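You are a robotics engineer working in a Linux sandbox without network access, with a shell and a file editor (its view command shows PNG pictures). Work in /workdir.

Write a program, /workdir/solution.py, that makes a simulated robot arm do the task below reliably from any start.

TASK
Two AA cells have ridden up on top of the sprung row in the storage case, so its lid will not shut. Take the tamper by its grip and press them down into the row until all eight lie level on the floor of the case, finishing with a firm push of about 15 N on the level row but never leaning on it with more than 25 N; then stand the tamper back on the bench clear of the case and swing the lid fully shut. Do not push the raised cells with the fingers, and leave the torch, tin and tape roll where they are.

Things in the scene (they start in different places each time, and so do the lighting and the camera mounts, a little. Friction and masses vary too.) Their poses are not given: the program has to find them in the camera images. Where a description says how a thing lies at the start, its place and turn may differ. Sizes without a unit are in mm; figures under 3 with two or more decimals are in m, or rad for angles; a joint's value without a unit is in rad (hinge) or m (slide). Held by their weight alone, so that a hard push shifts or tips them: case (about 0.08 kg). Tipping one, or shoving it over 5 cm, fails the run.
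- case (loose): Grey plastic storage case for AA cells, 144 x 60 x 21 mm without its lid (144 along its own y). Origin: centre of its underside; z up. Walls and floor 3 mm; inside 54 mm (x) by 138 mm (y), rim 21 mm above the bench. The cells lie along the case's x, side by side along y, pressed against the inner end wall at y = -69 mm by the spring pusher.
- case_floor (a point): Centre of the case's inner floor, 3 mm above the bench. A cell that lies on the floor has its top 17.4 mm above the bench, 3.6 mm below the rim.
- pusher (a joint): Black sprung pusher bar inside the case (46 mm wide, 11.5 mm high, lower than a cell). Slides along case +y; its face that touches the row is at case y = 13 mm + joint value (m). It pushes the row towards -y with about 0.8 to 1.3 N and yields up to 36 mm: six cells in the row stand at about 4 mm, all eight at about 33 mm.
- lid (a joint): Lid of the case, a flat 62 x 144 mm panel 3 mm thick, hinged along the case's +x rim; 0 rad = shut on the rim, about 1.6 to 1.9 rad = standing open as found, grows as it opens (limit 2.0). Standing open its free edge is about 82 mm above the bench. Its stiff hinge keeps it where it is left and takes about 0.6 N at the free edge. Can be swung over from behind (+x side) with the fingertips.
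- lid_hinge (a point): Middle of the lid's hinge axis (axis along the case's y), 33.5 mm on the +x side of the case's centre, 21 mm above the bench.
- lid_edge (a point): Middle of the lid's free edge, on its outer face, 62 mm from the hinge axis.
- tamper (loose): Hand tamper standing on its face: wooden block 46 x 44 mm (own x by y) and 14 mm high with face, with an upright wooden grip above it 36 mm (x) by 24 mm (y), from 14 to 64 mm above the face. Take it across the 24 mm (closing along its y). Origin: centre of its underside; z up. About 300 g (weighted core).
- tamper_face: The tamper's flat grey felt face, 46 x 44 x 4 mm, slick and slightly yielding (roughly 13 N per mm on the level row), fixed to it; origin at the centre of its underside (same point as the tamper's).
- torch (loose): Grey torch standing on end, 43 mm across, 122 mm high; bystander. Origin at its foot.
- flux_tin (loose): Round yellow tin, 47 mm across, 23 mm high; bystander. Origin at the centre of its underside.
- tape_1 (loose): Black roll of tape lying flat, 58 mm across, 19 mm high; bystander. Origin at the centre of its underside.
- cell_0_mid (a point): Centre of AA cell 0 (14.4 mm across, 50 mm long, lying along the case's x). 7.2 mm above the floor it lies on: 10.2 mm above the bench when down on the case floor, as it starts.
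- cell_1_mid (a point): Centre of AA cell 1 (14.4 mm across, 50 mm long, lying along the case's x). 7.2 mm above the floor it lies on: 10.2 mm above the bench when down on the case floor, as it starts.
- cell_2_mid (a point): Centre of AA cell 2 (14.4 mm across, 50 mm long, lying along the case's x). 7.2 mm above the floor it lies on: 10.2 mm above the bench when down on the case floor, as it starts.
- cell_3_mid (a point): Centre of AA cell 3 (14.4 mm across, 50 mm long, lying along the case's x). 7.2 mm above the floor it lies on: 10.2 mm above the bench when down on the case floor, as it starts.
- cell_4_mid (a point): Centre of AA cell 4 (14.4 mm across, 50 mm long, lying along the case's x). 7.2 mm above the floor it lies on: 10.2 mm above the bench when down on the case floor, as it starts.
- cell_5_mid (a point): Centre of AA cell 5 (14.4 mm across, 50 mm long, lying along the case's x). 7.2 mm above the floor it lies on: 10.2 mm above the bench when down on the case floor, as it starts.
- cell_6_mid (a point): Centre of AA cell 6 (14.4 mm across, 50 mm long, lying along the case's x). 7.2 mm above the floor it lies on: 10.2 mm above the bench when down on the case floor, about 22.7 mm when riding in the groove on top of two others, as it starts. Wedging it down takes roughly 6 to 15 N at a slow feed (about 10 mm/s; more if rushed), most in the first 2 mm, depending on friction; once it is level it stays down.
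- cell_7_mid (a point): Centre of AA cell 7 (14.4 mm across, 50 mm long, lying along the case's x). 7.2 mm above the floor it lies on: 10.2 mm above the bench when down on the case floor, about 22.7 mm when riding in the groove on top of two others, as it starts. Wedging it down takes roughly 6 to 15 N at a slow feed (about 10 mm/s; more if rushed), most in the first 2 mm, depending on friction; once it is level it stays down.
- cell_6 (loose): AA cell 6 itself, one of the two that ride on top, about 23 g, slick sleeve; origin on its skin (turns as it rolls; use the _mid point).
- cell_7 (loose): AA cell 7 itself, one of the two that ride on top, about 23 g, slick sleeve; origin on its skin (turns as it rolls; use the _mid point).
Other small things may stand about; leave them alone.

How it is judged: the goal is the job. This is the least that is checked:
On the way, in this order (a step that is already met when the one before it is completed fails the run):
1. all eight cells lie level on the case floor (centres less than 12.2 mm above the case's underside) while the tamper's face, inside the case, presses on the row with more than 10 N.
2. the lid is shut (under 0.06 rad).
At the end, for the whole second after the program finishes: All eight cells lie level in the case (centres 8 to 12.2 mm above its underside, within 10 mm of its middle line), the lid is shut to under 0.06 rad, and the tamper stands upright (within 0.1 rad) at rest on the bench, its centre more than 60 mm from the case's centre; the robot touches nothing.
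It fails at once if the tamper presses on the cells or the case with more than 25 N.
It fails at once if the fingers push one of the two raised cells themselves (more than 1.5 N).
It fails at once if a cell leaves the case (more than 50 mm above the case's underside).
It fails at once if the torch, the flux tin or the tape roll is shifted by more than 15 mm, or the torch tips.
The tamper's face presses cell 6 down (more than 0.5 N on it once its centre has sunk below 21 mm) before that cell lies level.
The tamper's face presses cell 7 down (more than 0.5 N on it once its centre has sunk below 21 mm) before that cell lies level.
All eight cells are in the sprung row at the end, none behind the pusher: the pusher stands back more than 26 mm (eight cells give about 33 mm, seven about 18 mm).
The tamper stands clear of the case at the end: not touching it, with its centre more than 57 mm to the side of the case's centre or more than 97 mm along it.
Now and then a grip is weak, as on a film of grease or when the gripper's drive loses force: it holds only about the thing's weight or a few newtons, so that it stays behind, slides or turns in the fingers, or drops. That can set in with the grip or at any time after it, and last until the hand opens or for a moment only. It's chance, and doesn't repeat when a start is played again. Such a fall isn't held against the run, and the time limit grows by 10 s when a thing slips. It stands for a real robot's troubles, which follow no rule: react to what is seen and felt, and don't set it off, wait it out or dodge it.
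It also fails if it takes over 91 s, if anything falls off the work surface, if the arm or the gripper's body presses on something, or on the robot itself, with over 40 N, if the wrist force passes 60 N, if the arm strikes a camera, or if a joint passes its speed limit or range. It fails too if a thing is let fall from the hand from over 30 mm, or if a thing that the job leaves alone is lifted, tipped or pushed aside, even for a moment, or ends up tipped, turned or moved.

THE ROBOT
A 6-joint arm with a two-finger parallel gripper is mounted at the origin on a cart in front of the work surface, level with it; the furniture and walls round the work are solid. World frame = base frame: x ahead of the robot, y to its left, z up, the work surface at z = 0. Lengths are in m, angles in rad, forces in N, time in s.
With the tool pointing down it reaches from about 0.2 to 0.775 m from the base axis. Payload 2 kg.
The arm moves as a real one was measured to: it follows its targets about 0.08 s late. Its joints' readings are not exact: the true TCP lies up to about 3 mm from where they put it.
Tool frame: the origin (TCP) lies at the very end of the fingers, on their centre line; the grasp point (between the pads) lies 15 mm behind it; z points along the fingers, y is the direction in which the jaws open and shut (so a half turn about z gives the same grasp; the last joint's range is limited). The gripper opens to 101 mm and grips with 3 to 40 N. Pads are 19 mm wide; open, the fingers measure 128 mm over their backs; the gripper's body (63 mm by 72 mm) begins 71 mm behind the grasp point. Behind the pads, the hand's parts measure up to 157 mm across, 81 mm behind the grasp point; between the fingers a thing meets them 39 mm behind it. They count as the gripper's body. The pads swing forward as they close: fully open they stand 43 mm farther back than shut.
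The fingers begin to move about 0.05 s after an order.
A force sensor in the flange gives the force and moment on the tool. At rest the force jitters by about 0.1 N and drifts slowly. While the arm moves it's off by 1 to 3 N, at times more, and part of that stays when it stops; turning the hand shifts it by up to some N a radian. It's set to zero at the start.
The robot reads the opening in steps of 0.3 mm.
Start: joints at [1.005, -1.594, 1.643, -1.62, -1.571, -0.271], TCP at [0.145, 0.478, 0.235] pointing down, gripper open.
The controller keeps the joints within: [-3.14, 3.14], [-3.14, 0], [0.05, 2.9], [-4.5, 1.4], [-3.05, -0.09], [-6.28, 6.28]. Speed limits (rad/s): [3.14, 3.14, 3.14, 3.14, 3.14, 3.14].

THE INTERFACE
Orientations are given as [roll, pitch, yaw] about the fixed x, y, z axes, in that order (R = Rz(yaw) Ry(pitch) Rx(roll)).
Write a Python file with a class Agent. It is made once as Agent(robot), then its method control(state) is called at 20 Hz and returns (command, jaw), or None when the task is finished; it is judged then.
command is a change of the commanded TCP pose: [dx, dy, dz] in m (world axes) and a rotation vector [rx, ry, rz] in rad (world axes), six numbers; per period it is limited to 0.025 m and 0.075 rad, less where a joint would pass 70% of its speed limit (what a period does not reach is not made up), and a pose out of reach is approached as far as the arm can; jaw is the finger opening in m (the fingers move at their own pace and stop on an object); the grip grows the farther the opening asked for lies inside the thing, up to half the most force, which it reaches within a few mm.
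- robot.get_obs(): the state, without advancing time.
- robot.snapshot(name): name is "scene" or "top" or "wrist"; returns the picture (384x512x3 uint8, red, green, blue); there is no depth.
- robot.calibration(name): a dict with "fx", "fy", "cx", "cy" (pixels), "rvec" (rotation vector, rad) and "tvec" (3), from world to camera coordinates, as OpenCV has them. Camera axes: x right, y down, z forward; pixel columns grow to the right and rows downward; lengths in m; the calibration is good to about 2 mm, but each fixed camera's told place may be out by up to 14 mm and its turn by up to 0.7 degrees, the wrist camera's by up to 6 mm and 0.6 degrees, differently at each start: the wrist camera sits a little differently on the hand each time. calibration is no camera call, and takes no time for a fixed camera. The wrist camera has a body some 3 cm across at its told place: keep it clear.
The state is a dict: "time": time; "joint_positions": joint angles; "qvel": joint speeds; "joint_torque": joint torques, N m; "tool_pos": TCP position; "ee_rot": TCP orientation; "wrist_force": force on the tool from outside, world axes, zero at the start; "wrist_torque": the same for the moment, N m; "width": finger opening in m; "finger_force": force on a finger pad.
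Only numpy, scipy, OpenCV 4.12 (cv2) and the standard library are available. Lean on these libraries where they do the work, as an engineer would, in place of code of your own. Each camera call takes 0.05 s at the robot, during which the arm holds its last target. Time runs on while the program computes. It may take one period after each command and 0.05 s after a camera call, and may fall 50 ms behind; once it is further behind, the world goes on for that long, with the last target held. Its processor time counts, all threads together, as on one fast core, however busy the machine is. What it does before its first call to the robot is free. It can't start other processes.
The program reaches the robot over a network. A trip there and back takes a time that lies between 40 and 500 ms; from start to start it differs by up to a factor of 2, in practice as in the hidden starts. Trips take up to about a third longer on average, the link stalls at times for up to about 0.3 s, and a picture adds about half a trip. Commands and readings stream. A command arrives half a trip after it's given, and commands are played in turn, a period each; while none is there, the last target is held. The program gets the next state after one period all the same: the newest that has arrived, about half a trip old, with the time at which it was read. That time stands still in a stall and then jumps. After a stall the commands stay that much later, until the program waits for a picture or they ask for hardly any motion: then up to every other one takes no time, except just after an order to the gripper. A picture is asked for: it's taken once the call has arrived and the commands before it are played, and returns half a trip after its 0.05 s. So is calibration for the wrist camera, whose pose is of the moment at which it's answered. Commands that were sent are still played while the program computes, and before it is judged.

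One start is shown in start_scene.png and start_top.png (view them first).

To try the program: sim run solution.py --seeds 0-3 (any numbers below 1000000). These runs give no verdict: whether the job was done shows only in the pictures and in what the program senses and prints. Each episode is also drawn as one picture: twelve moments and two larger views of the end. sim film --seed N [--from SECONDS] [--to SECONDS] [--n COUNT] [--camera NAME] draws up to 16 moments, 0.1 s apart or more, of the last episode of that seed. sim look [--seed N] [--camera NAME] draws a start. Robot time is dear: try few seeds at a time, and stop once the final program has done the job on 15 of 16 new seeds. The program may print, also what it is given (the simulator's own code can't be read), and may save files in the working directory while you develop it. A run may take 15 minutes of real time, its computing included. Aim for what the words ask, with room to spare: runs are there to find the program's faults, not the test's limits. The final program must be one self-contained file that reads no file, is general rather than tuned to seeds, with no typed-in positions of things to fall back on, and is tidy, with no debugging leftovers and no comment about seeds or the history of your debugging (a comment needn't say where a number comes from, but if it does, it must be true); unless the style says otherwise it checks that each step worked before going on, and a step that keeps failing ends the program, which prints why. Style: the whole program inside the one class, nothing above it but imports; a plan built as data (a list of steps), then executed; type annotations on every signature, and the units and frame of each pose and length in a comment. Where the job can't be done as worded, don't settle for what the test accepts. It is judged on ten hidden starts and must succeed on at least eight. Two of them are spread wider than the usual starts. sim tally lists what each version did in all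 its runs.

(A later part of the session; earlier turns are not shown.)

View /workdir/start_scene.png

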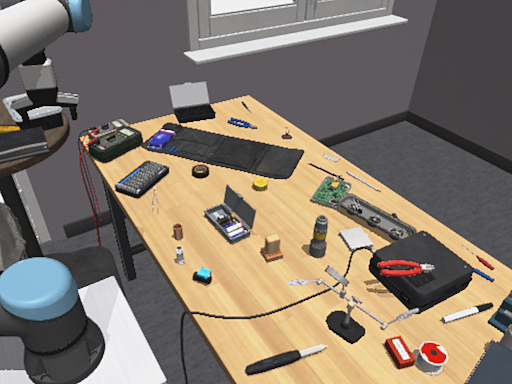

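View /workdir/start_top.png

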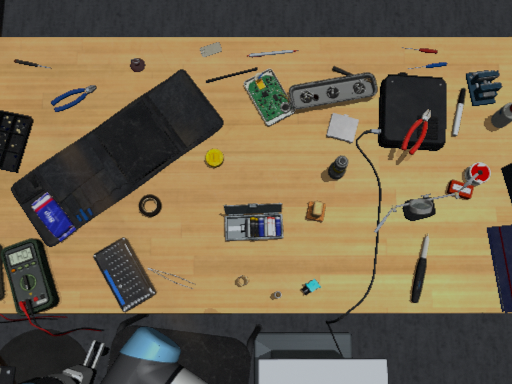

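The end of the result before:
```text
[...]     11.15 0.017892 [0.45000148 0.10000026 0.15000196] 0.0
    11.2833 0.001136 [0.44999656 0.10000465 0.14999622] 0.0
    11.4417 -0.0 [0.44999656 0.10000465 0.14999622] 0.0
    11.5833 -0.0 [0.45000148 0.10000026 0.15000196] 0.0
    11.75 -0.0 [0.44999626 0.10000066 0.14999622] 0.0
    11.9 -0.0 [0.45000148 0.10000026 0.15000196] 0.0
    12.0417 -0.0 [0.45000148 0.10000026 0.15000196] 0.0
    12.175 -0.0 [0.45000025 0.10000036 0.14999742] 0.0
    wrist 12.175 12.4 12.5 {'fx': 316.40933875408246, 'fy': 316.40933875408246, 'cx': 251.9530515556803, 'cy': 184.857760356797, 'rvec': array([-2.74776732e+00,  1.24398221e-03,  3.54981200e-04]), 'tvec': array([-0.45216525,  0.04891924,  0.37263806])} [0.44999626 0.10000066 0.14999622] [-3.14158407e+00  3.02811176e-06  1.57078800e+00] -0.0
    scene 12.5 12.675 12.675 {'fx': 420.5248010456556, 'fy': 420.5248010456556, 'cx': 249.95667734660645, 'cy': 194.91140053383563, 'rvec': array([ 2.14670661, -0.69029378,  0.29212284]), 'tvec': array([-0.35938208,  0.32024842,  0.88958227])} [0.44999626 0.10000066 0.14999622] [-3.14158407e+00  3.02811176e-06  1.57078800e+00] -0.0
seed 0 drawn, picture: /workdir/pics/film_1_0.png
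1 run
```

```bash
cd /workdir; cat > v.py <<'E'
import pickle,cv2,numpy as np,glob
from scipy.spatial.transform import Rotation as R
L=pickle.load(open(sorted(glob.glob('d/p*.pkl'))[-1],'rb'))
np.set_printoptions(precision=4,suppress=True)
for n,im,c,o in L:
    Rc=cv2.Rodrigues(c['rvec'])[0]; C=-Rc.T@c['tvec']
    if n=='wrist':
        Rt=R.from_euler('xyz',o['ee_rot']).as_matrix()
        print(Rt.T@(C-o['tool_pos']),(Rt.T@Rc.T).ravel())
    else: print(n,C)
ims=[cv2.resize(L[i][1][:,:,::-1],(896,672),interpolation=cv2.INTER_CUBIC) for i in (3,4,5,7,9,10)]
cv2.imwrite('m.png',np.vstack([np.hstack(ims[i:i+2]) for i in (0,2,4)]))
E
python3 v.py
```

View /workdir/m.png

```text
top [0.3237 0.1527 1.3747]
scene [ 0.0311 -0.63    0.7907]
[ 0.0877  0.0024 -0.1753] [-0.0009 -0.9234 -0.3837  1.     -0.0008 -0.0004  0.0001 -0.3837  0.9234]
[ 0.0877  0.0024 -0.1753] [-0.0009 -0.9234 -0.3837  1.     -0.0008 -0.0004  0.0001 -0.3837  0.9234]
[ 0.0877  0.0024 -0.1753] [-0.0009 -0.9234 -0.3837  1.     -0.0008 -0.0004  0.0001 -0.3837  0.9234]
[ 0.0877  0.0024 -0.1753] [-0.0009 -0.9234 -0.3837  1.     -0.0008 -0.0004  0.0001 -0.3837  0.9234]
scene [ 0.0311 -0.63    0.7907]
[ 0.0877  0.0024 -0.1753] [-0.0009 -0.9234 -0.3837  1.     -0.0008 -0.0004  0.0001 -0.3837  0.9234]
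scene [ 0.0311 -0.63    0.7907]
[ 0.0877  0.0024 -0.1753] [-0.0009 -0.9234 -0.3837  1.     -0.0008 -0.0004  0.0001 -0.3837  0.9234]
scene [ 0.0311 -0.63    0.7907]
```

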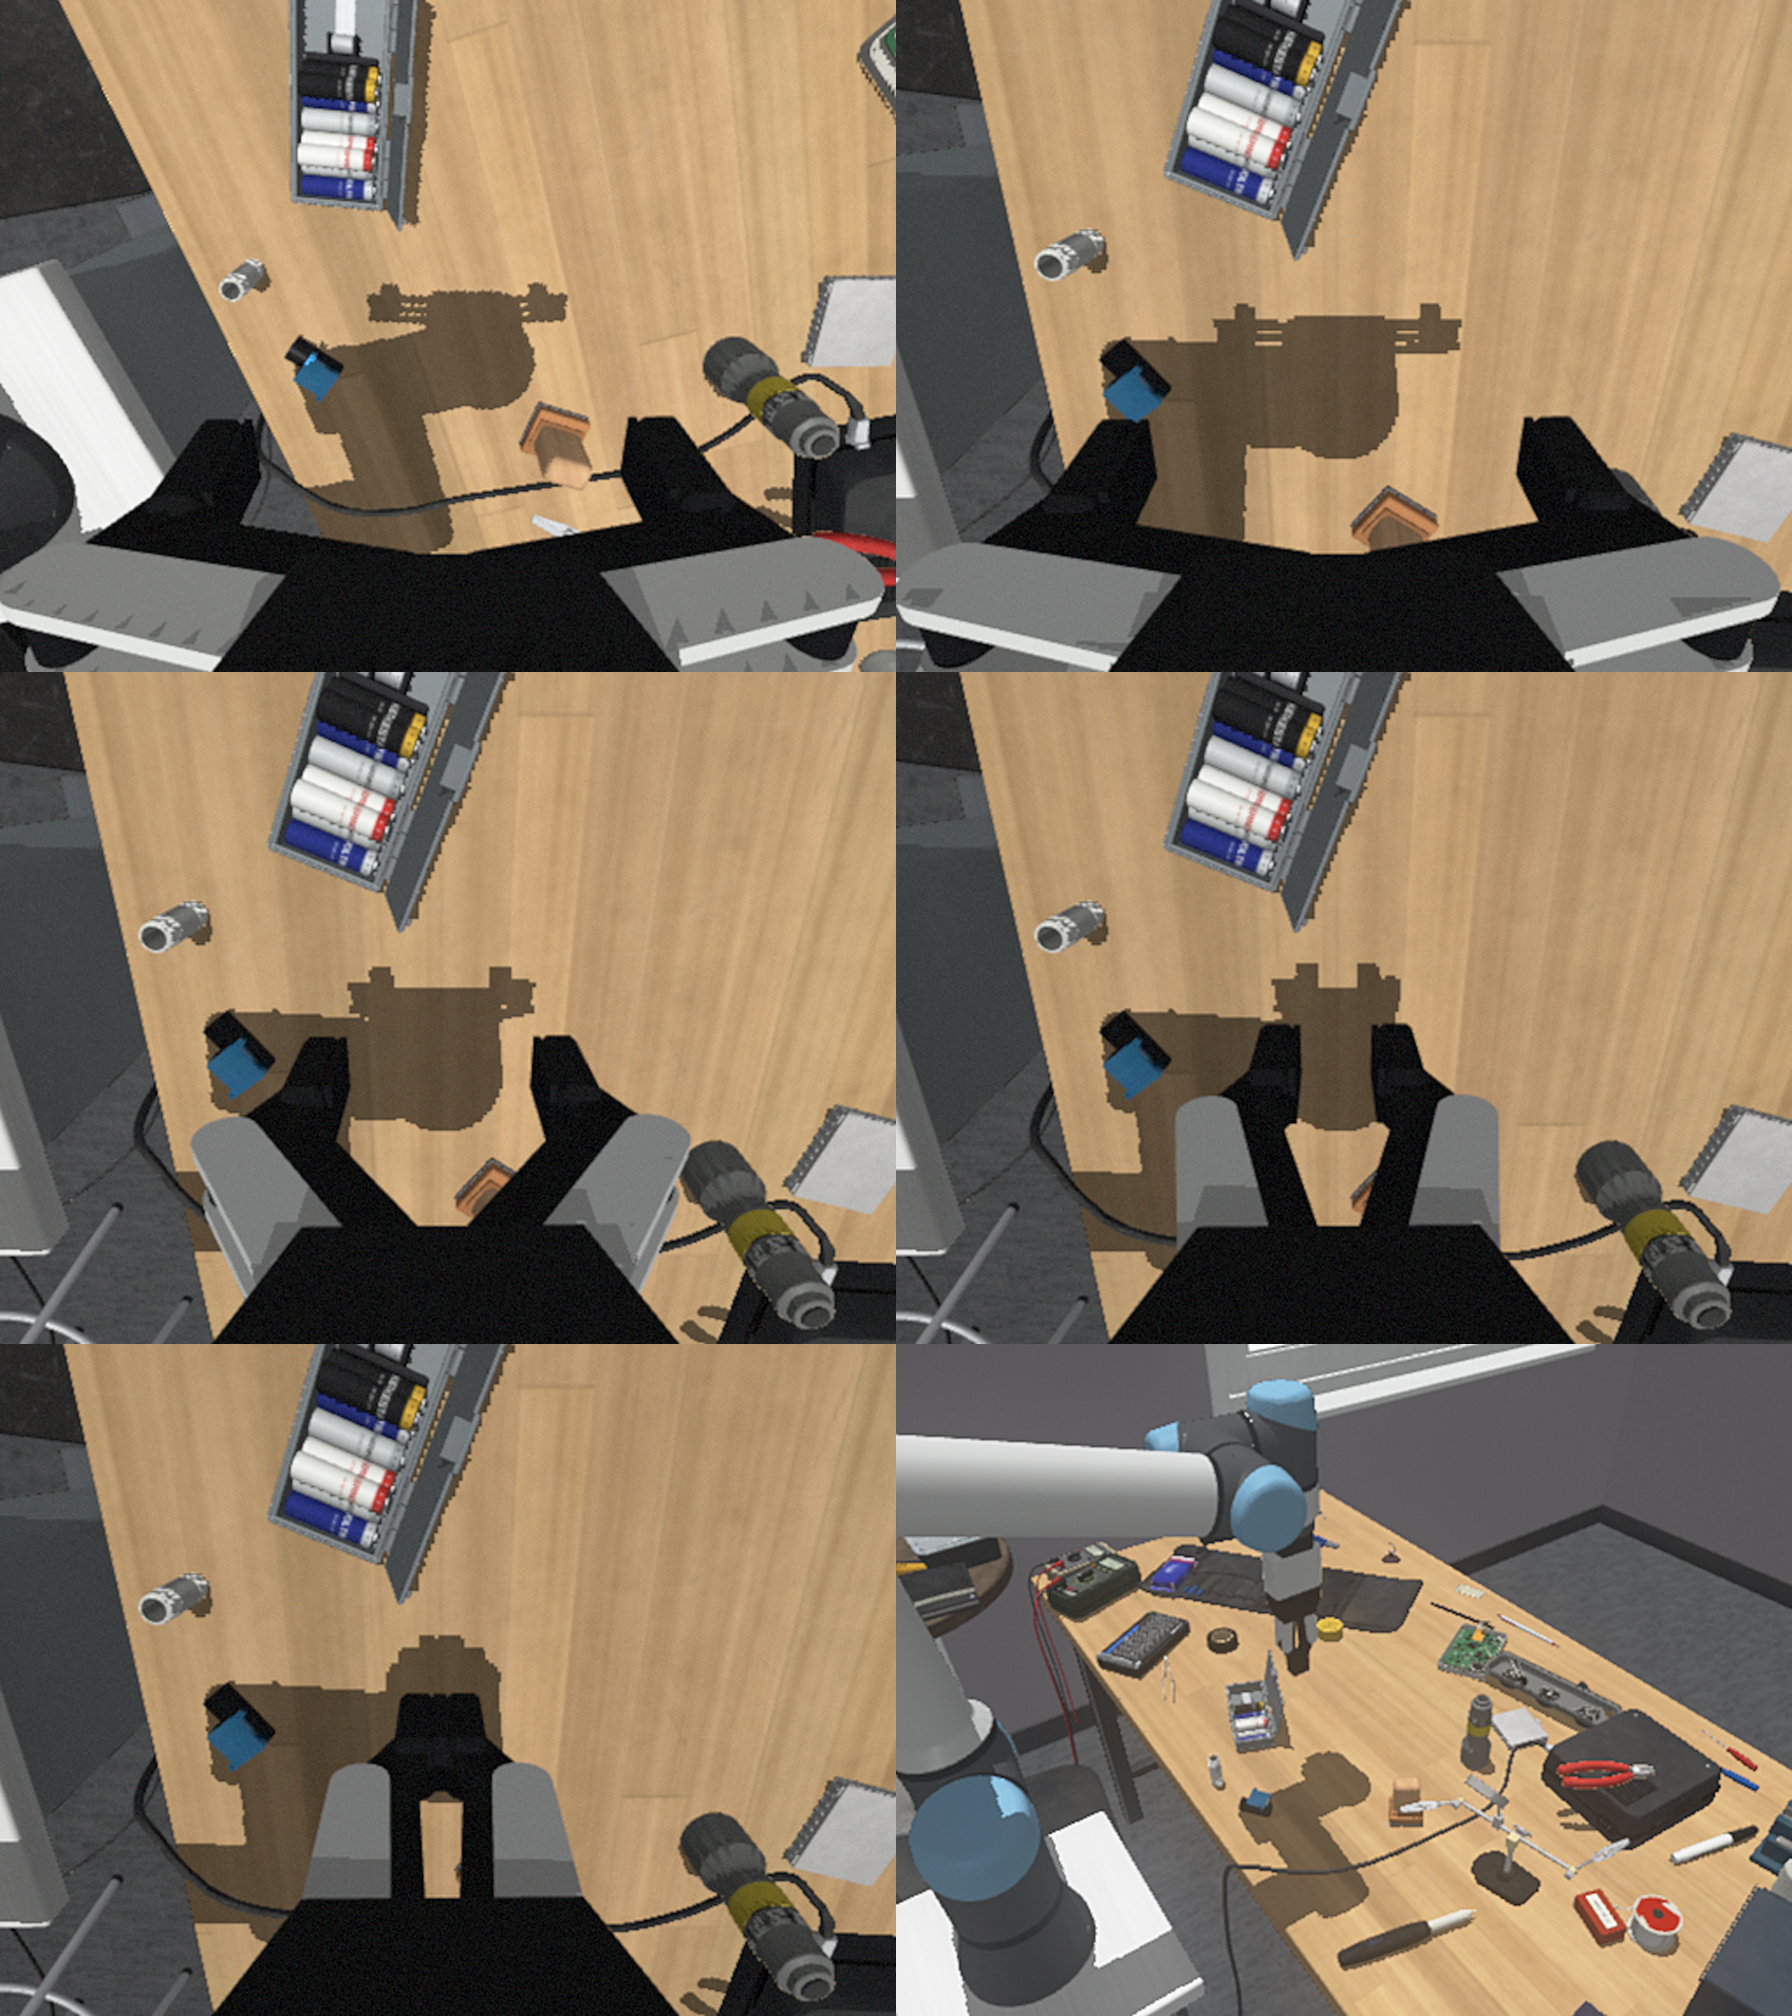

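```bash
cd /workdir; mkdir -p tops; time (for s in $(seq 0 47); do p=$(sim look --seed $s --camera top | awk '{print $2}'); mv $p tops/$s.png; done); python3 -c "
import cv2,numpy as np
ims=[cv2.resize(cv2.imread(f'tops/{i}.png')[120:310,140:400],None,fx=1.2,fy=1.2,interpolation=cv2.INTER_CUBIC) for i in range(48)]
cv2.imwrite('m.png',np.vstack([np.hstack(ims[i:i+6]) for i in range(0,48,6)]))
"; sim tally
```

View /workdir/m.png

```text
version 1, probe.py: 1 runs, on seeds 0; peak wrist force 1 N, highest fall 0 mm, largest shift of a thing to be left alone 0 mm
The program as it stands hasn't run.

real	4m9.233s
user	0m2.138s
sys	0m1.072s
```

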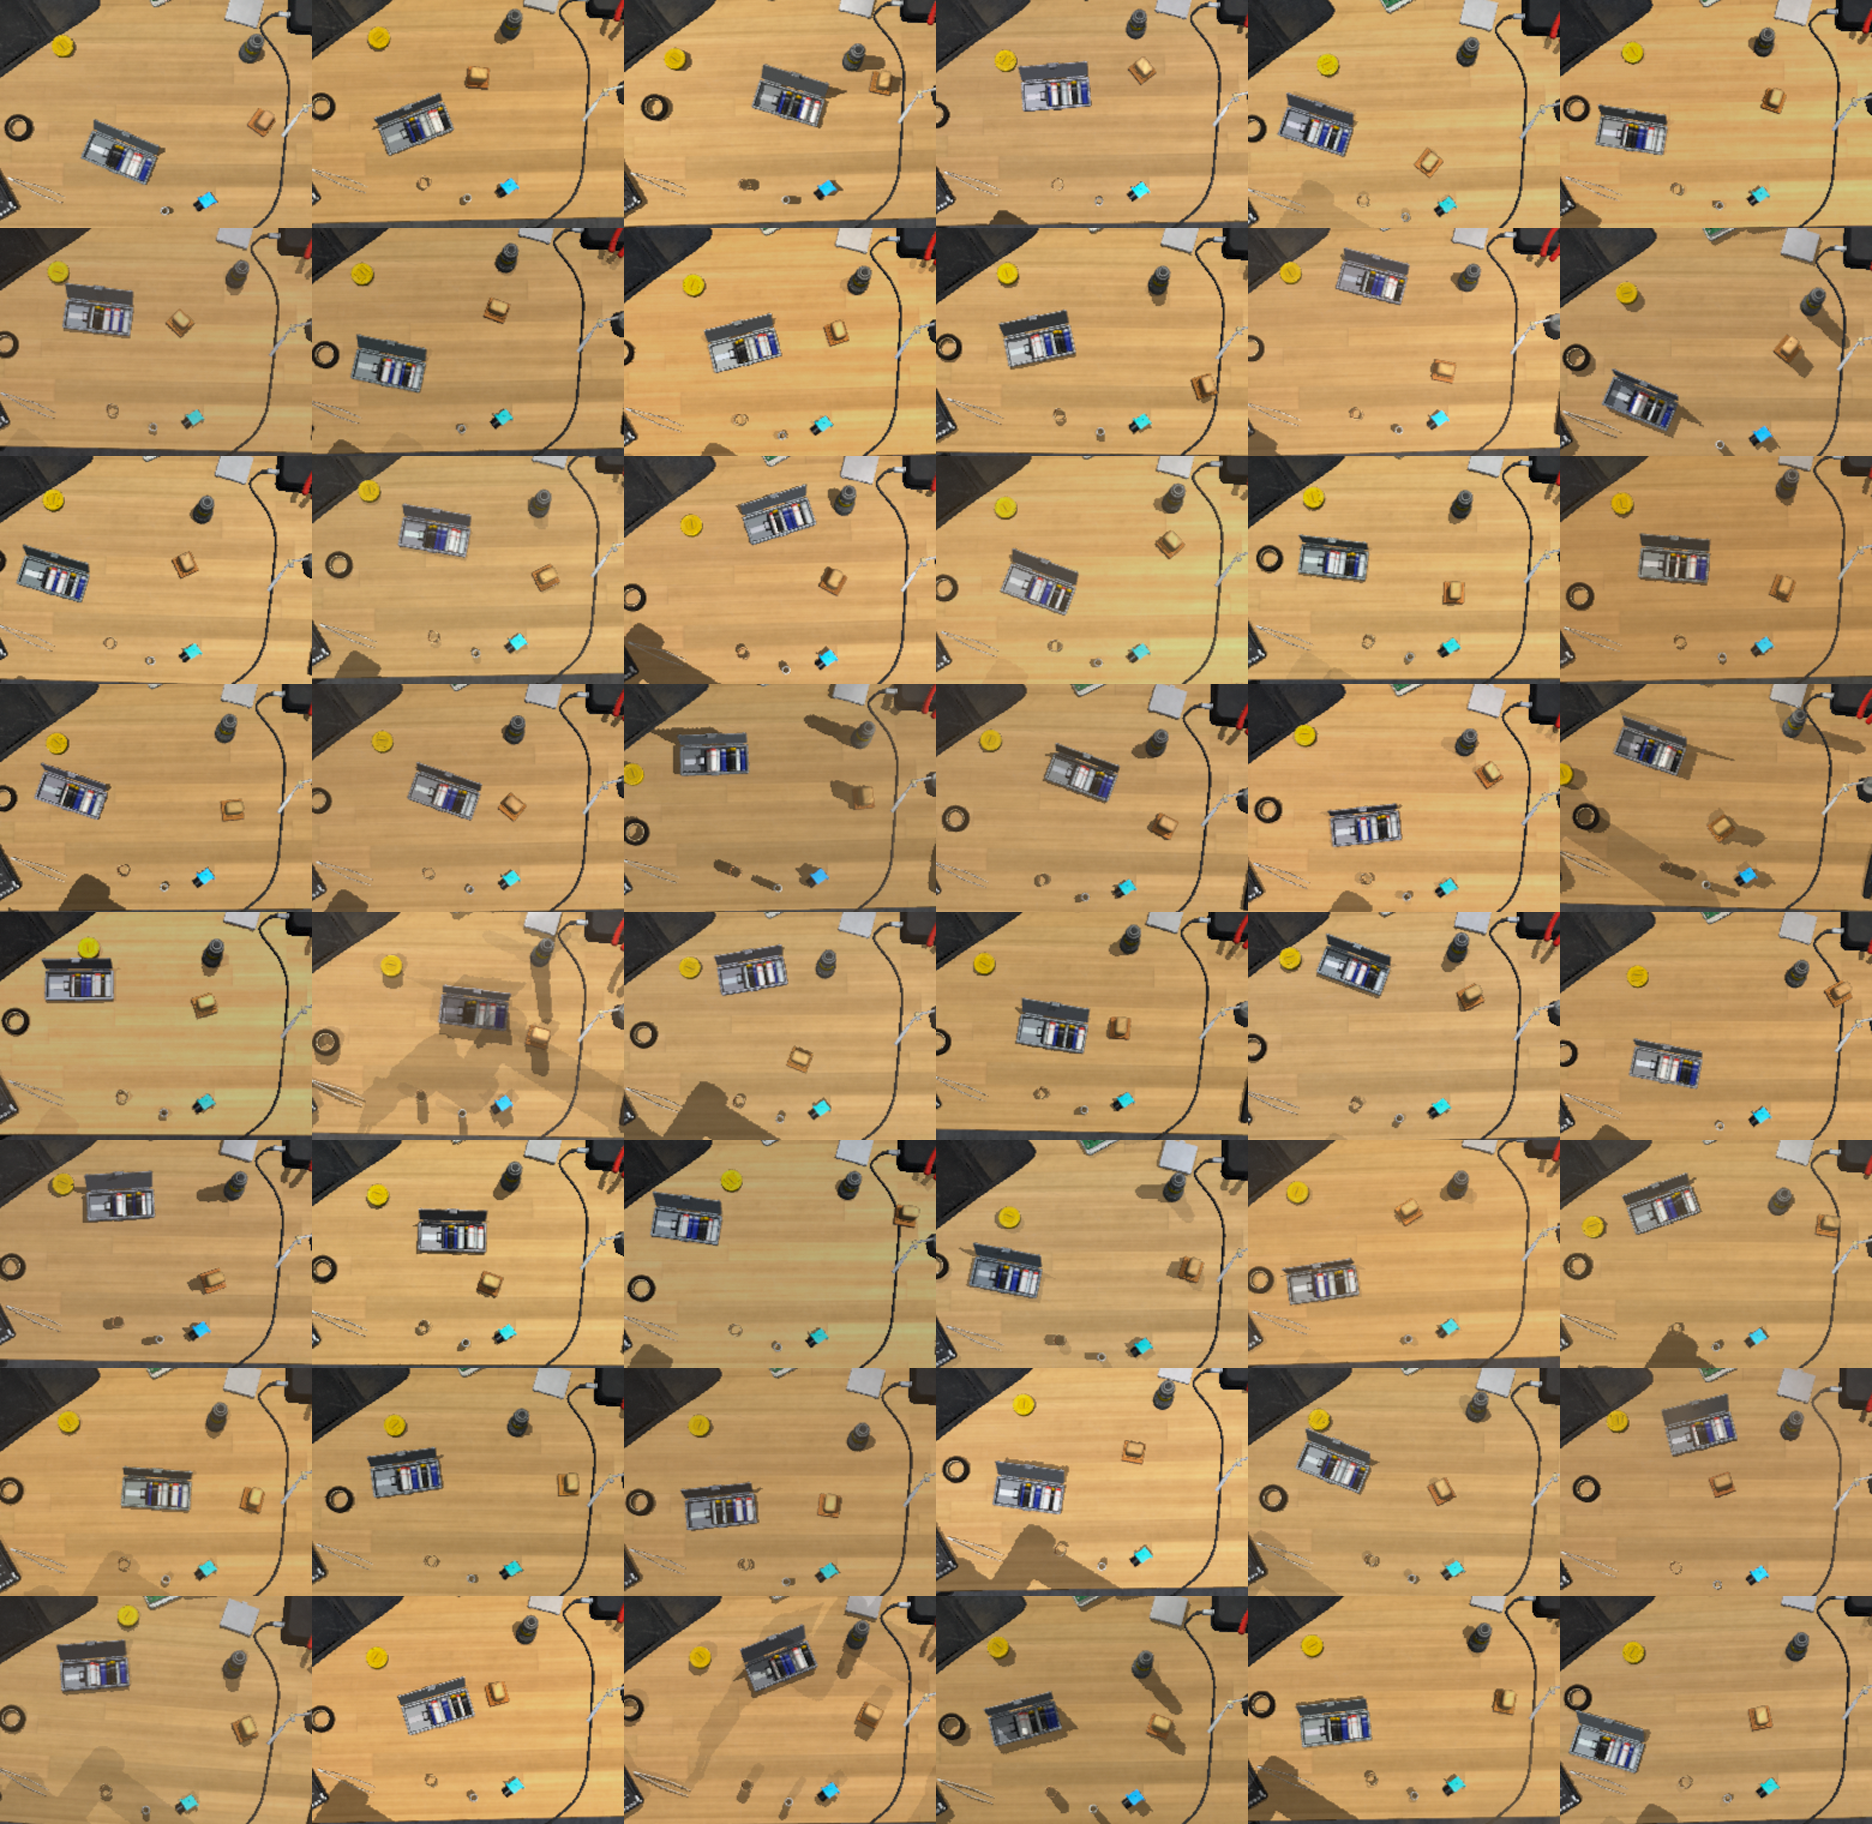

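```bash
cd /workdir; cat > v.py <<'E'
import cv2,numpy as np
out=[]
for s in (0,6,15,20,23,25,39,44,45):
    im=cv2.imread(f'tops/{s}.png')[60:320,100:440]
    f=np.log(cv2.GaussianBlur(im.astype(np.float32),(0,0),0.7)+6)
    a=f[...,2]-f[...,1]; b=f[...,1]-f[...,0]
    m=(a+b)>0.4
    a0,b0=np.median(a[m]),np.median(b[m]); print(s,a0,b0)
    g=lambda x:cv2.cvtColor(np.clip(x,0,255).astype(np.uint8),cv2.COLOR_GRAY2BGR)
    out.append(np.hstack([im,g(128+(a-a0)*600),g(128+(b-b0)*400)]))
out=[cv2.resize(o,None,fx=.95,fy=.95) for o in out]+[None]
out[-1]=out[0]*0
cv2.imwrite('m.png',np.vstack([np.hstack(out[i:i+2]) for i in range(0,10,2)]))
E
python3 v.py
```

View /workdir/m.png

```text
0 0.21652198 0.40801644
6 0.21777344 0.39532137
15 0.20511627 0.42866516
20 0.21325302 0.40071344
23 0.24377775 0.4458661
25 0.22109509 0.40386438
39 0.21734858 0.40881443
44 0.24097252 0.42567563
45 0.21775866 0.42449522
```

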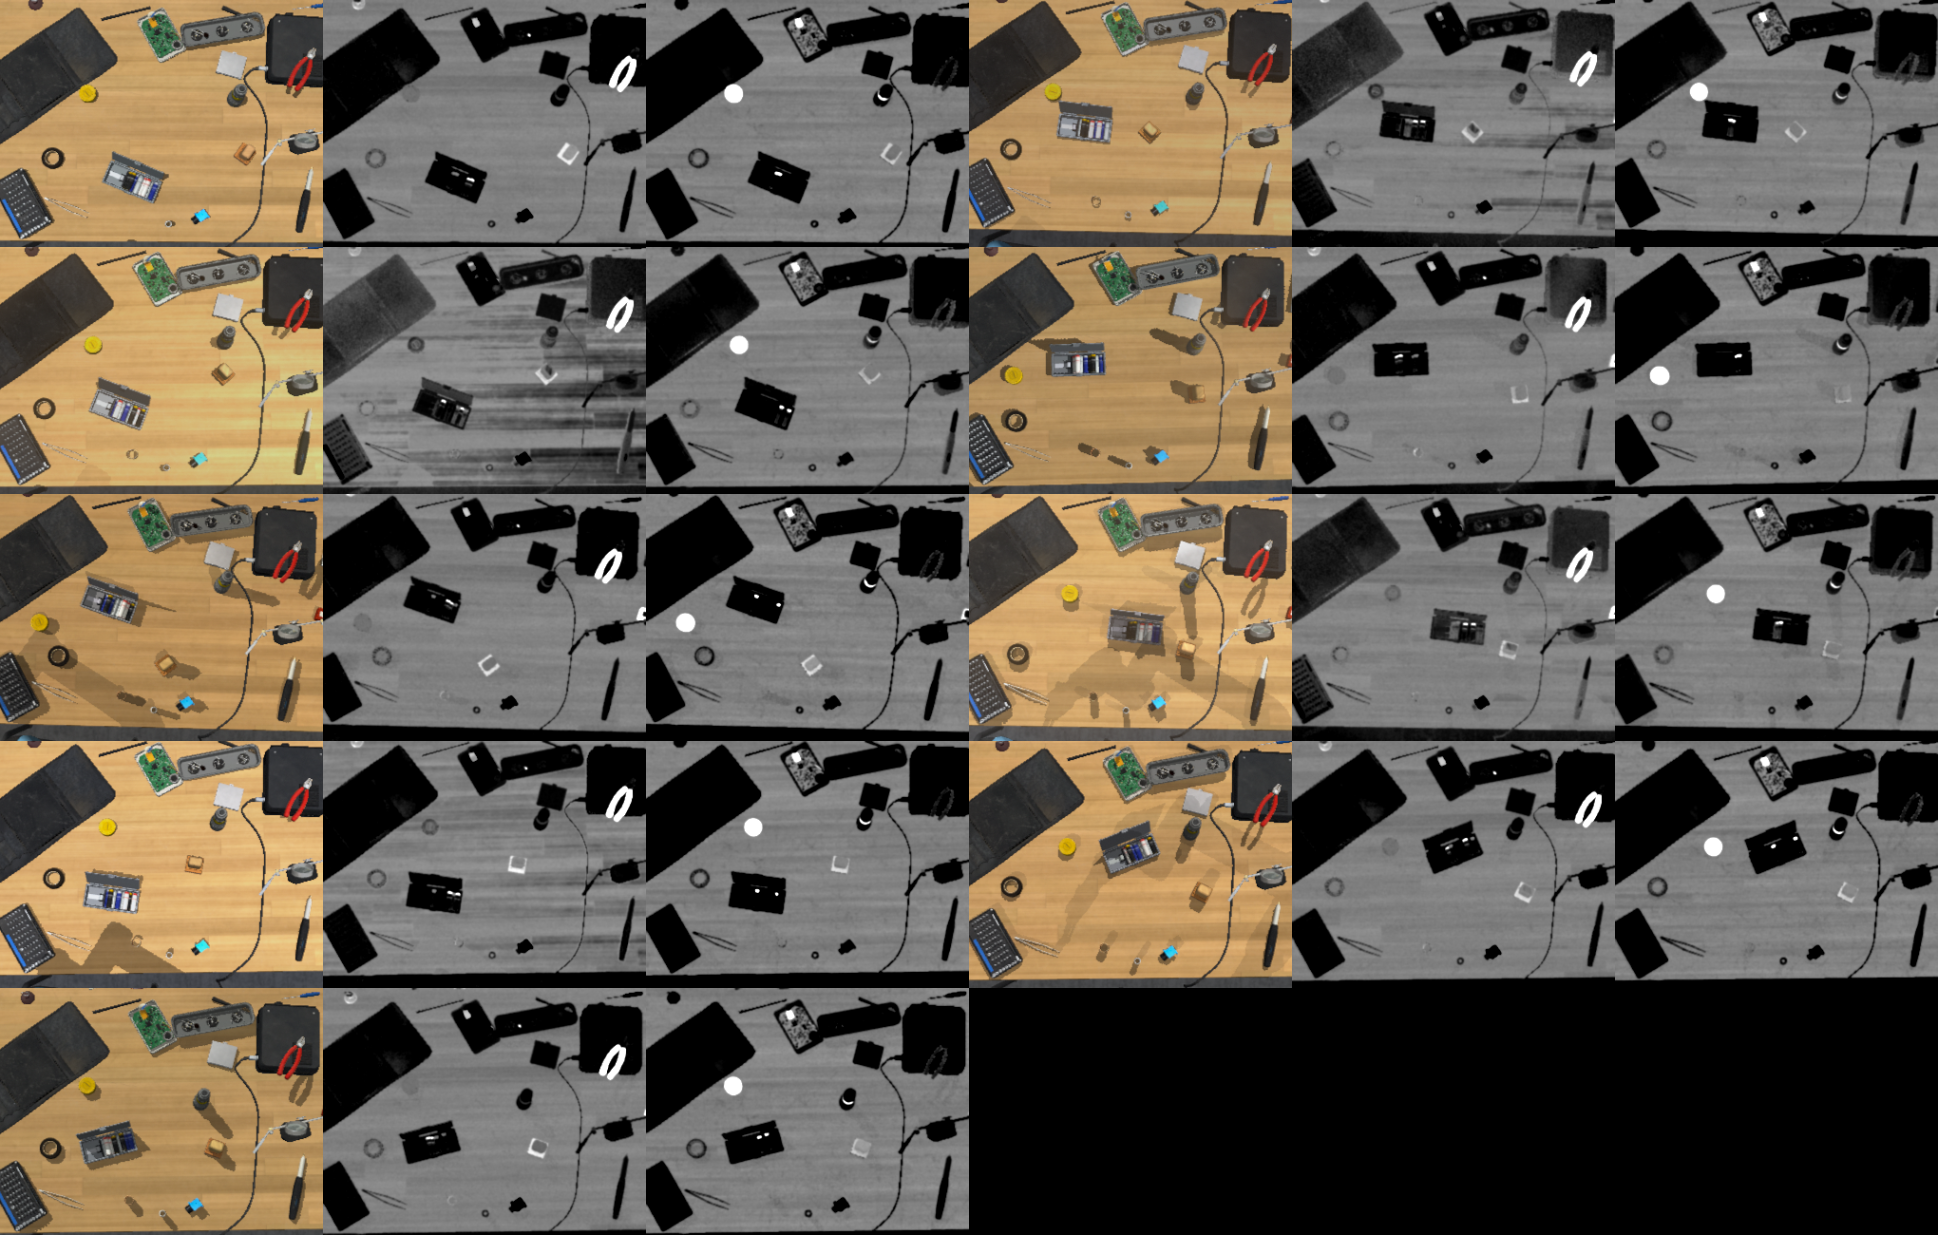

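```bash
cd /workdir; cat > coarse.py <<'E'
import cv2,numpy as np
from scipy import ndimage
def chroma(im):
    f=np.log(cv2.GaussianBlur(im.astype(np.float32),(0,0),0.6)+6)
    c=np.dstack([f[...,0]-f[...,1],f[...,1]-f[...,2]])
    wood=(c.sum(2)>0.4)&(im[...,0]<250)
    return c-np.median(c[wood],axis=0)
def coarse(im,cal):
    Rc=cv2.Rodrigues(np.array(cal['rvec']))[0]; C=-Rc.T@cal['tvec']
    px=0.0025
    X,Y=np.meshgrid(np.arange(0.15,0.85,px),np.arange(-0.6,0.6,px),indexing='ij')
    P=(np.dstack([X,Y,X*0+0.015])-C)@Rc.T
    u=(P[...,0]/P[...,2]*cal['fx']+cal['cx']).astype(np.float32); v=(P[...,1]/P[...,2]*cal['fy']+cal['cy']).astype(np.float32)
    c=cv2.remap(chroma(im),u,v,cv2.INTER_LINEAR,borderValue=(-1,-1)); a,b=c[...,0],c[...,1]
    reach=np.hypot(X,Y)<0.775
    grey=(b<-0.2).astype(np.float32); wood=((abs(b)<0.12)&(a<0.06)).astype(np.float32)
    k=np.arange(-40,41)*px; kx,ky=np.meshgrid(k,k,indexing='ij')
    best=[]
    blue=cv2.blur(((b<-0.75)&(a<-0.15)).astype(np.float32),(25,25))
    for yaw in np.radians(np.arange(-90,90,6)):
        x=abs(kx*np.cos(yaw)+ky*np.sin(yaw)); y=abs(-kx*np.sin(yaw)+ky*np.cos(yaw))
        i=((x<0.032)&(y<0.070)).astype(np.float32); o=((x<0.06)&(y<0.092)&((x>0.046)|(y>0.078))).astype(np.float32)
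        s=cv2.filter2D(grey,-1,i/i.sum()-o/o.sum())*reach*np.minimum(blue/0.04,1)
        best.append(s)
    best=np.array(best); j=np.unravel_index(best.argmax(),best.shape)
    case=np.array([X[j[1:]],Y[j[1:]],np.radians(-90+6*j[0])]); m=best.max(0); dc=np.hypot(X-case[0],Y-case[1]); s2=m[dc>0.1].max()
    red=((a>0.03)&(a<0.3)&(b>0.03)&(b<0.35)).astype(np.float32)
    s=cv2.blur(red,(21,21))*reach; s=cv2.GaussianBlur(s,(0,0),2)
    t=np.unravel_index(s.argmax(),s.shape); tam=np.array([X[t],Y[t]]); t2=s[np.hypot(X-tam[0],Y-tam[1])>0.07].max()
    dx,dy=X-case[0],Y-case[1]
    incase=(abs(dx*np.cos(case[2])+dy*np.sin(case[2]))<0.045)&(abs(-dx*np.sin(case[2])+dy*np.cos(case[2]))<0.08)
    band=((b>0.1)&(a<0.03)&~incase).astype(np.float32)
    dull=cv2.blur(((b<-0.15)&(b>-0.55)&(a>-0.3)&(a<0)).astype(np.float32),(17,17))
    q=cv2.GaussianBlur(np.minimum(cv2.blur(band,(13,13))/0.15,1)*dull*reach*~incase,(0,0),2)
    o=np.unravel_index(q.argmax(),q.shape); tor=np.array([X[o],Y[o]]); o2=q[np.hypot(X-tor[0],Y-tor[1])>0.07].max()
    tor=C[:2]+(tor-C[:2])*(C[2]-0.06)/(C[2]-0.015)
    return case,tam,tor,np.array([best.max(),s2,s.max(),t2,q.max(),o2])
if __name__=='__main__':
    import pickle,glob,time
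    np.set_printoptions(precision=3,suppress=True,linewidth=200)
    cal=pickle.load(open(sorted(glob.glob('d/p*.pkl'))[0],'rb'))[0][2]
    for s in range(48):
        t=time.time(); r=coarse(cv2.imread(f'tops/{s}.png')[...,::-1],cal); print(s,*r,round(time.time()-t,2),np.linalg.norm(r[1]-r[2]).round(3),np.linalg.norm(r[0][:2]-r[2]).round(3))
E
python3 coarse.py
```

```text
0 [ 0.435  0.205 -0.419] [ 0.498 -0.095] [ 0.644 -0.07 ] [0.965 0.79  0.358 0.002 0.661 0.457] 1.15 0.149 0.345
1 [0.495 0.245 0.419] [0.598 0.105] [0.697 0.036] [0.966 0.75  0.392 0.002 0.664 0.   ] 1.02 0.121 0.29
2 [ 0.378  0.5   -1.047] [ 0.583 -0.09 ] [0.555 0.099] [0.855 0.815 0.377 0.002 0.714 0.627] 1.02 0.191 0.438
3 [ 0.383  0.5   -1.047] [0.605 0.02 ] [0.697 0.034] [0.849 0.823 0.316 0.002 0.654 0.46 ] 1.03 0.093 0.562
4 [ 0.495  0.315 -0.314] [0.413 0.077] [ 0.637 -0.005] [0.921 0.76  0.414 0.009 0.661 0.   ] 1.19 0.239 0.35
5 [ 0.483  0.307 -0.209] [0.545 0.005] [0.659 0.027] [0.957 0.875 0.425 0.227 0.536 0.061] 1.24 0.116 0.331
6 [ 0.4    0.517 -1.047] [0.555 0.077] [0.581 0.249] [0.876 0.611 0.34  0.002 0.798 0.369] 1.22 0.174 0.324
7 [ 0.473  0.297 -0.209] [0.585 0.067] [0.683 0.046] [0.91  0.642 0.388 0.006 0.625 0.   ] 1.31 0.1 0.328
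8 [0.515 0.205 0.209] [0.535 0.007] [ 0.637 -0.036] [0.869 0.82  0.34  0.219 0.655 0.017] 1.09 0.111 0.27
9 [ 0.385  0.492 -1.047] [ 0.423 -0.105] [0.538 0.203] [0.886 0.834 0.384 0.008 0.715 0.648] 1.12 0.329 0.327
10 [ 0.66   0.195 -0.209] [0.455 0.045] [ 0.642 -0.007] [0.895 0.807 0.384 0.001 0.633 0.101] 1.04 0.194 0.203
11 [ 0.388  0.287 -0.419] [ 0.503 -0.025] [ 0.591 -0.07 ] [0.955 0.815 0.434 0.    0.672 0.025] 1.08 0.099 0.411
12 [ 0.508  0.347 -0.314] [0.528 0.065] [0.632 0.032] [0.97  0.865 0.384 0.005 0.58  0.16 ] 1.06 0.11 0.339
13 [ 0.603  0.2   -0.209] [ 0.5   -0.035] [ 0.646 -0.022] [0.909 0.837 0.412 0.002 0.318 0.062] 1.09 0.147 0.226
14 [0.638 0.132 0.314] [0.49  0.015] [ 0.654 -0.007] [0.919 0.802 0.379 0.011 0.672 0.001] 1.01 0.165 0.14
15 [ 0.49   0.237 -0.314] [ 0.565 -0.04 ] [ 0.656 -0.043] [0.863 0.851 0.313 0.029 0.304 0.063] 1.01 0.091 0.326
16 [ 0.543  0.28  -0.105] [0.468 0.022] [0.644 0.007] [0.953 0.882 0.439 0.01  0.62  0.217] 1.13 0.177 0.291
17 [ 0.38   0.51  -1.047] [ 0.478 -0.013] [0.54  0.208] [0.796 0.566 0.377 0.002 0.654 0.467] 1.08 0.229 0.342
18 [ 0.533  0.31  -0.314] [ 0.49  -0.033] [ 0.654 -0.017] [0.968 0.884 0.381 0.007 0.631 0.219] 1.09 0.164 0.348
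19 [ 0.533  0.177 -0.314] [0.498 0.035] [0.649 0.032] [0.969 0.888 0.411 0.013 0.59  0.01 ] 1.02 0.151 0.187
20 [0.613 0.272 0.   ] [ 0.51  -0.053] [ 0.639 -0.043] [0.963 0.757 0.179 0.001 0.494 0.078] 1.03 0.13 0.317
21 [ 0.37   0.525 -1.047] [ 0.458 -0.025] [0.567 0.111] [0.84  0.699 0.36  0.007 0.588 0.385] 1.01 0.175 0.458
22 [0.453 0.21  0.105] [ 0.56  -0.055] [ 0.622 -0.002] [0.969 0.873 0.326 0.011 0.622 0.572] 1.01 0.082 0.272
23 [ 0.63   0.27  -0.314] [0.453 0.117] [ 0.663 -0.034] [0.968 0.719 0.357 0.002 0.653 0.012] 1.01 0.259 0.305
24 [0.618 0.297 0.   ] [0.563 0.025] [0.659 0.01 ] [0.889 0.85  0.467 0.29  0.611 0.399] 1.03 0.097 0.291
25 [ 0.393  0.527 -1.047] [ 0.493 -0.018] [0.559 0.124] [0.782 0.513 0.239 0.001 0.717 0.589] 1.03 0.156 0.437
26 [0.64  0.19  0.209] [0.445 0.087] [0.637 0.032] [0.94  0.889 0.406 0.007 0.581 0.045] 1.15 0.2 0.158
27 [ 0.518  0.212 -0.209] [0.513 0.067] [0.69  0.049] [0.831 0.805 0.405 0.011 0.639 0.015] 1.06 0.178 0.238
28 [ 0.65   0.235 -0.314] [ 0.578 -0.015] [0.671 0.015] [0.915 0.7   0.38  0.007 0.645 0.113] 1.2 0.098 0.221
29 [ 0.433  0.235 -0.209] [ 0.585 -0.135] [ 0.615 -0.038] [0.968 0.863 0.391 0.007 0.659 0.   ] 1.05 0.101 0.329
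30 [ 0.395  0.505 -1.047] [0.46  0.007] [ 0.649 -0.036] [0.877 0.538 0.404 0.005 0.649 0.609] 1.05 0.194 0.598
31 [0.568 0.16  0.   ] [0.453 0.082] [0.671 0.039] [0.915 0.81  0.369 0.007 0.645 0.006] 1.18 0.222 0.159
32 [ 0.595  0.327 -0.105] [ 0.598 -0.14 ] [ 0.649 -0.017] [0.843 0.809 0.353 0.115 0.574 0.05 ] 1.38 0.134 0.348
33 [ 0.483  0.312 -0.209] [ 0.483 -0.083] [ 0.646 -0.043] [0.946 0.892 0.437 0.007 0.628 0.   ] 1.18 0.169 0.392
34 [0.46  0.305 0.209] [0.605 0.117] [0.654 0.015] [0.948 0.843 0.365 0.009 0.222 0.076] 1.06 0.114 0.349
35 [0.628 0.245 0.314] [ 0.578 -0.108] [ 0.617 -0.002] [0.907 0.8   0.312 0.007 0.317 0.   ] 1.06 0.113 0.247
36 [ 0.503  0.127 -0.105] [ 0.478 -0.075] [0.644 0.   ] [0.939 0.882 0.396 0.005 0.425 0.345] 1.13 0.183 0.19
37 [0.538 0.265 0.105] [ 0.508 -0.083] [0.632 0.024] [0.937 0.866 0.347 0.009 0.517 0.015] 1.35 0.164 0.258
38 [0.465 0.252 0.105] [0.463 0.025] [ 0.601 -0.034] [0.953 0.849 0.427 0.002 0.283 0.031] 1.05 0.15 0.317
39 [ 0.505  0.262 -0.105] [0.58 0.04] [ 0.69  -0.024] [0.886 0.877 0.383 0.086 0.658 0.042] 1.16 0.127 0.341
40 [ 0.563  0.28  -0.419] [0.495 0.05 ] [ 0.666 -0.024] [0.932 0.834 0.364 0.005 0.525 0.275] 1.41 0.186 0.321
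41 [ 0.358  0.515 -1.047] [0.513 0.117] [0.663 0.356] [0.81  0.733 0.328 0.002 0.576 0.556] 1.32 0.282 0.345
42 [ 0.388  0.532 -1.152] [ 0.47 -0.06] [0.615 0.223] [0.757 0.713 0.325 0.002 0.709 0.415] 1.11 0.318 0.384
43 [0.525 0.197 0.314] [0.55  0.067] [0.675 0.005] [0.952 0.833 0.465 0.013 0.661 0.   ] 1.03 0.14 0.244
44 [ 0.375  0.497 -1.047] [ 0.505 -0.06 ] [ 0.663 -0.034] [0.849 0.751 0.328 0.006 0.657 0.451] 1.04 0.161 0.604
45 [ 0.36   0.515 -1.047] [ 0.483 -0.013] [0.509 0.247] [0.828 0.66  0.305 0.005 0.699 0.634] 1.03 0.261 0.307
46 [0.49  0.277 0.105] [ 0.533 -0.085] [ 0.659 -0.029] [0.957 0.813 0.356 0.016 0.665 0.115] 1.08 0.138 0.35
47 [ 0.375  0.497 -1.047] [0.498 0.035] [0.451 0.356] [0.813 0.704 0.457 0.009 0.7   0.65 ] 1.03 0.324 0.161
```

```bash
cd /workdir; python3 - <<'E'
s=open('coarse.py').read()
s=s.replace("import cv2,numpy as np","import cv2,numpy as np\ncv2.setNumThreads(1)")
s=s.replace("px=0.0025","px=0.004").replace("np.arange(-40,41)","np.arange(-28,29)").replace("-90,90,6","-90,90,10").replace("-90+6*j","-90+10*j")
s=s.replace("s=cv2.filter2D(grey,-1,i/i.sum()-o/o.sum())*reach*np.minimum(blue/0.04,1)","s=cv2.filter2D(grey,-1,i/i.sum()-1.5*o/o.sum())*reach")
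s=s.replace("grey=(b<-0.2).astype(np.float32);","grey=cv2.morphologyEx((b<-0.2).astype(np.float32),cv2.MORPH_CLOSE,np.ones((4,4)));")
s=s.replace("(21,21)","(13,13)").replace("(17,17)","(11,11)").replace("(0,0),2)","(0,0),1.3)")
s=s.replace("band=((b>0.1)&(a<0.03)&~incase).astype(np.float32)","yel=((b>0.1)&(a<0.03)).astype(np.uint8); tin=cv2.dilate(cv2.erode(yel,np.ones((7,7))),np.ones((17,17))); band=(yel*~incase*(1-tin)).astype(np.float32)").replace("cv2.blur(band,(13,13))/0.15","cv2.blur(band,(9,9))/0.08")
open('coarse.py','w').write(s)
E
python3 coarse.py
```

```text
0 [ 0.438  0.204 -0.349] [ 0.498 -0.096] [ 0.647 -0.072] [0.978 0.716 0.359 0.    0.674 0.   ] 0.4 0.151 0.346
1 [0.498 0.248 0.349] [0.598 0.108] [0.697 0.036] [0.997 0.529 0.382 0.002 0.684 0.   ] 0.45 0.123 0.291
2 [ 0.562  0.112 -0.349] [ 0.582 -0.088] [ 0.628 -0.026] [0.796 0.704 0.372 0.001 0.685 0.   ] 0.38 0.077 0.153
3 [0.582 0.212 0.175] [0.602 0.02 ] [0.697 0.036] [0.735 0.711 0.32  0.006 0.652 0.   ] 0.37 0.097 0.21
4 [ 0.498  0.32  -0.349] [0.414 0.076] [ 0.639 -0.003] [0.9   0.617 0.418 0.012 0.636 0.   ] 0.37 0.239 0.352
5 [ 0.486  0.312 -0.175] [0.546 0.004] [0.659 0.028] [0.997 0.754 0.425 0.246 0.66  0.   ] 0.37 0.115 0.332
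6 [ 0.59   0.256 -0.175] [0.558 0.076] [ 0.651 -0.041] [0.754 0.695 0.345 0.    0.535 0.   ] 0.37 0.15 0.304
7 [ 0.474  0.3   -0.175] [0.582 0.068] [0.686 0.044] [0.888 0.527 0.4   0.006 0.659 0.   ] 0.4 0.106 0.332
8 [0.518 0.212 0.175] [0.534 0.008] [ 0.639 -0.037] [0.813 0.617 0.354 0.23  0.654 0.   ] 0.37 0.115 0.277
9 [0.53  0.248 0.175] [ 0.422 -0.104] [ 0.639 -0.01 ] [0.812 0.742 0.395 0.011 0.635 0.   ] 0.37 0.237 0.281
10 [ 0.666  0.2   -0.349] [0.454 0.044] [ 0.643 -0.007] [0.869 0.627 0.371 0.006 0.659 0.   ] 0.38 0.196 0.208
11 [ 0.398  0.292 -0.349] [ 0.502 -0.024] [ 0.593 -0.072] [0.997 0.627 0.432 0.    0.67  0.   ] 0.38 0.103 0.413
12 [ 0.514  0.352 -0.349] [0.526 0.064] [0.635 0.028] [0.992 0.673 0.385 0.012 0.678 0.   ] 0.39 0.115 0.346
13 [ 0.606  0.204 -0.175] [ 0.498 -0.036] [ 0.647 -0.022] [0.916 0.717 0.404 0.001 0.599 0.   ] 0.38 0.15 0.23
14 [0.642 0.136 0.349] [0.49  0.016] [ 0.655 -0.007] [0.913 0.672 0.38  0.006 0.666 0.   ] 0.37 0.166 0.143
15 [ 0.494  0.244 -0.349] [ 0.566 -0.04 ] [ 0.659 -0.041] [0.869 0.723 0.308 0.03  0.466 0.   ] 0.38 0.093 0.329
16 [ 0.55   0.284 -0.175] [0.466 0.024] [0.647 0.005] [0.994 0.717 0.421 0.017 0.646 0.   ] 0.4 0.182 0.295
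17 [ 0.546  0.22  -0.175] [ 0.478 -0.012] [ 0.689 -0.022] [0.835 0.732 0.383 0.006 0.664 0.   ] 0.41 0.212 0.281
18 [ 0.534  0.316 -0.349] [ 0.49  -0.032] [ 0.655 -0.018] [0.997 0.776 0.378 0.006 0.649 0.   ] 0.42 0.165 0.355
19 [ 0.534  0.184 -0.349] [0.498 0.036] [0.651 0.032] [1.    0.77  0.406 0.018 0.656 0.   ] 0.43 0.153 0.192
20 [0.618 0.276 0.   ] [ 0.51  -0.052] [ 0.639 -0.045] [0.967 0.546 0.17  0.001 0.613 0.   ] 0.47 0.129 0.322
21 [ 0.574  0.152 -0.349] [ 0.458 -0.024] [ 0.624 -0.007] [0.998 0.639 0.365 0.006 0.555 0.   ] 0.46 0.167 0.166
22 [0.462 0.216 0.   ] [ 0.562 -0.056] [ 0.624 -0.003] [1.    0.748 0.323 0.012 0.65  0.   ] 0.46 0.082 0.272
23 [ 0.634  0.272 -0.349] [0.454 0.12 ] [ 0.666 -0.034] [0.994 0.736 0.335 0.006 0.648 0.   ] 0.48 0.262 0.307
24 [0.622 0.3   0.   ] [0.562 0.024] [0.662 0.009] [0.963 0.754 0.442 0.276 0.65  0.   ] 0.46 0.102 0.294
25 [ 0.562  0.12  -0.175] [ 0.494 -0.016] [ 0.662 -0.026] [0.976 0.746 0.259 0.001 0.625 0.   ] 0.38 0.169 0.177
26 [0.642 0.196 0.175] [0.446 0.088] [0.639 0.032] [0.972 0.714 0.401 0.006 0.627 0.   ] 0.38 0.201 0.164
27 [ 0.522  0.216 -0.175] [0.514 0.068] [0.693 0.048] [0.791 0.592 0.41  0.001 0.661 0.   ] 0.38 0.181 0.24
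28 [ 0.654  0.236 -0.349] [ 0.578 -0.016] [0.674 0.017] [0.975 0.706 0.38  0.001 0.645 0.   ] 0.38 0.101 0.22
29 [ 0.438  0.236 -0.175] [ 0.586 -0.136] [ 0.616 -0.041] [1.    0.695 0.401 0.006 0.667 0.   ] 0.39 0.099 0.33
30 [ 0.398  0.508 -1.047] [0.458 0.008] [0.639 0.179] [0.751 0.633 0.392 0.006 0.775 0.652] 0.38 0.249 0.408
31 [0.57  0.164 0.   ] [0.454 0.084] [0.674 0.036] [0.938 0.614 0.361 0.006 0.658 0.   ] 0.37 0.225 0.165
32 [ 0.598  0.332 -0.175] [ 0.598 -0.14 ] [ 0.651 -0.018] [0.782 0.673 0.363 0.115 0.664 0.   ] 0.43 0.133 0.354
33 [ 0.486  0.316 -0.175] [ 0.482 -0.08 ] [ 0.647 -0.045] [0.956 0.758 0.425 0.001 0.672 0.   ] 0.48 0.169 0.395
34 [0.458 0.308 0.175] [0.606 0.116] [0.655 0.017] [1.    0.692 0.366 0.001 0.428 0.   ] 0.44 0.111 0.352
35 [0.63  0.252 0.349] [ 0.578 -0.108] [ 0.616 -0.003] [0.941 0.639 0.338 0.001 0.376 0.   ] 0.41 0.112 0.255
36 [0.506 0.132 0.   ] [ 0.478 -0.076] [0.643 0.001] [0.993 0.751 0.393 0.001 0.618 0.   ] 0.46 0.182 0.189
37 [0.542 0.268 0.175] [ 0.506 -0.084] [0.631 0.024] [0.956 0.695 0.381 0.012 0.663 0.   ] 0.39 0.166 0.26
38 [0.47  0.26  0.175] [0.466 0.024] [ 0.601 -0.034] [0.96  0.72  0.444 0.001 0.556 0.   ] 0.4 0.146 0.321
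39 [ 0.51   0.268 -0.175] [0.578 0.04 ] [ 0.693 -0.026] [0.885 0.754 0.374 0.07  0.633 0.   ] 0.38 0.133 0.346
40 [ 0.566  0.284 -0.349] [0.494 0.048] [ 0.666 -0.026] [0.95  0.695 0.362 0.006 0.631 0.   ] 0.39 0.187 0.326
41 [0.638 0.168 0.175] [0.51  0.116] [ 0.628 -0.03 ] [0.637 0.633 0.339 0.006 0.548 0.   ] 0.38 0.187 0.198
42 [0.618 0.268 0.175] [ 0.474 -0.06 ] [ 0.601 -0.034] [0.642 0.539 0.327 0.001 0.429 0.   ] 0.38 0.129 0.302
43 [0.53  0.2   0.349] [0.55  0.068] [0.678 0.005] [0.956 0.683 0.463 0.023 0.708 0.   ] 0.42 0.143 0.245
44 [ 0.73  -0.052 -1.571] [ 0.502 -0.06 ] [0.639 0.086] [0.73  0.704 0.337 0.001 0.776 0.483] 0.42 0.201 0.165
45 [0.502 0.28  0.175] [ 0.482 -0.012] [0.601 0.024] [0.978 0.642 0.329 0.011 0.658 0.   ] 0.4 0.124 0.274
46 [0.494 0.28  0.175] [ 0.534 -0.084] [ 0.659 -0.03 ] [0.938 0.661 0.359 0.012 0.671 0.   ] 0.38 0.136 0.351
47 [ 0.454  0.36  -0.349] [0.498 0.036] [ 0.643 -0.041] [0.844 0.676 0.44  0.018 0.646 0.   ] 0.37 0.164 0.444
```

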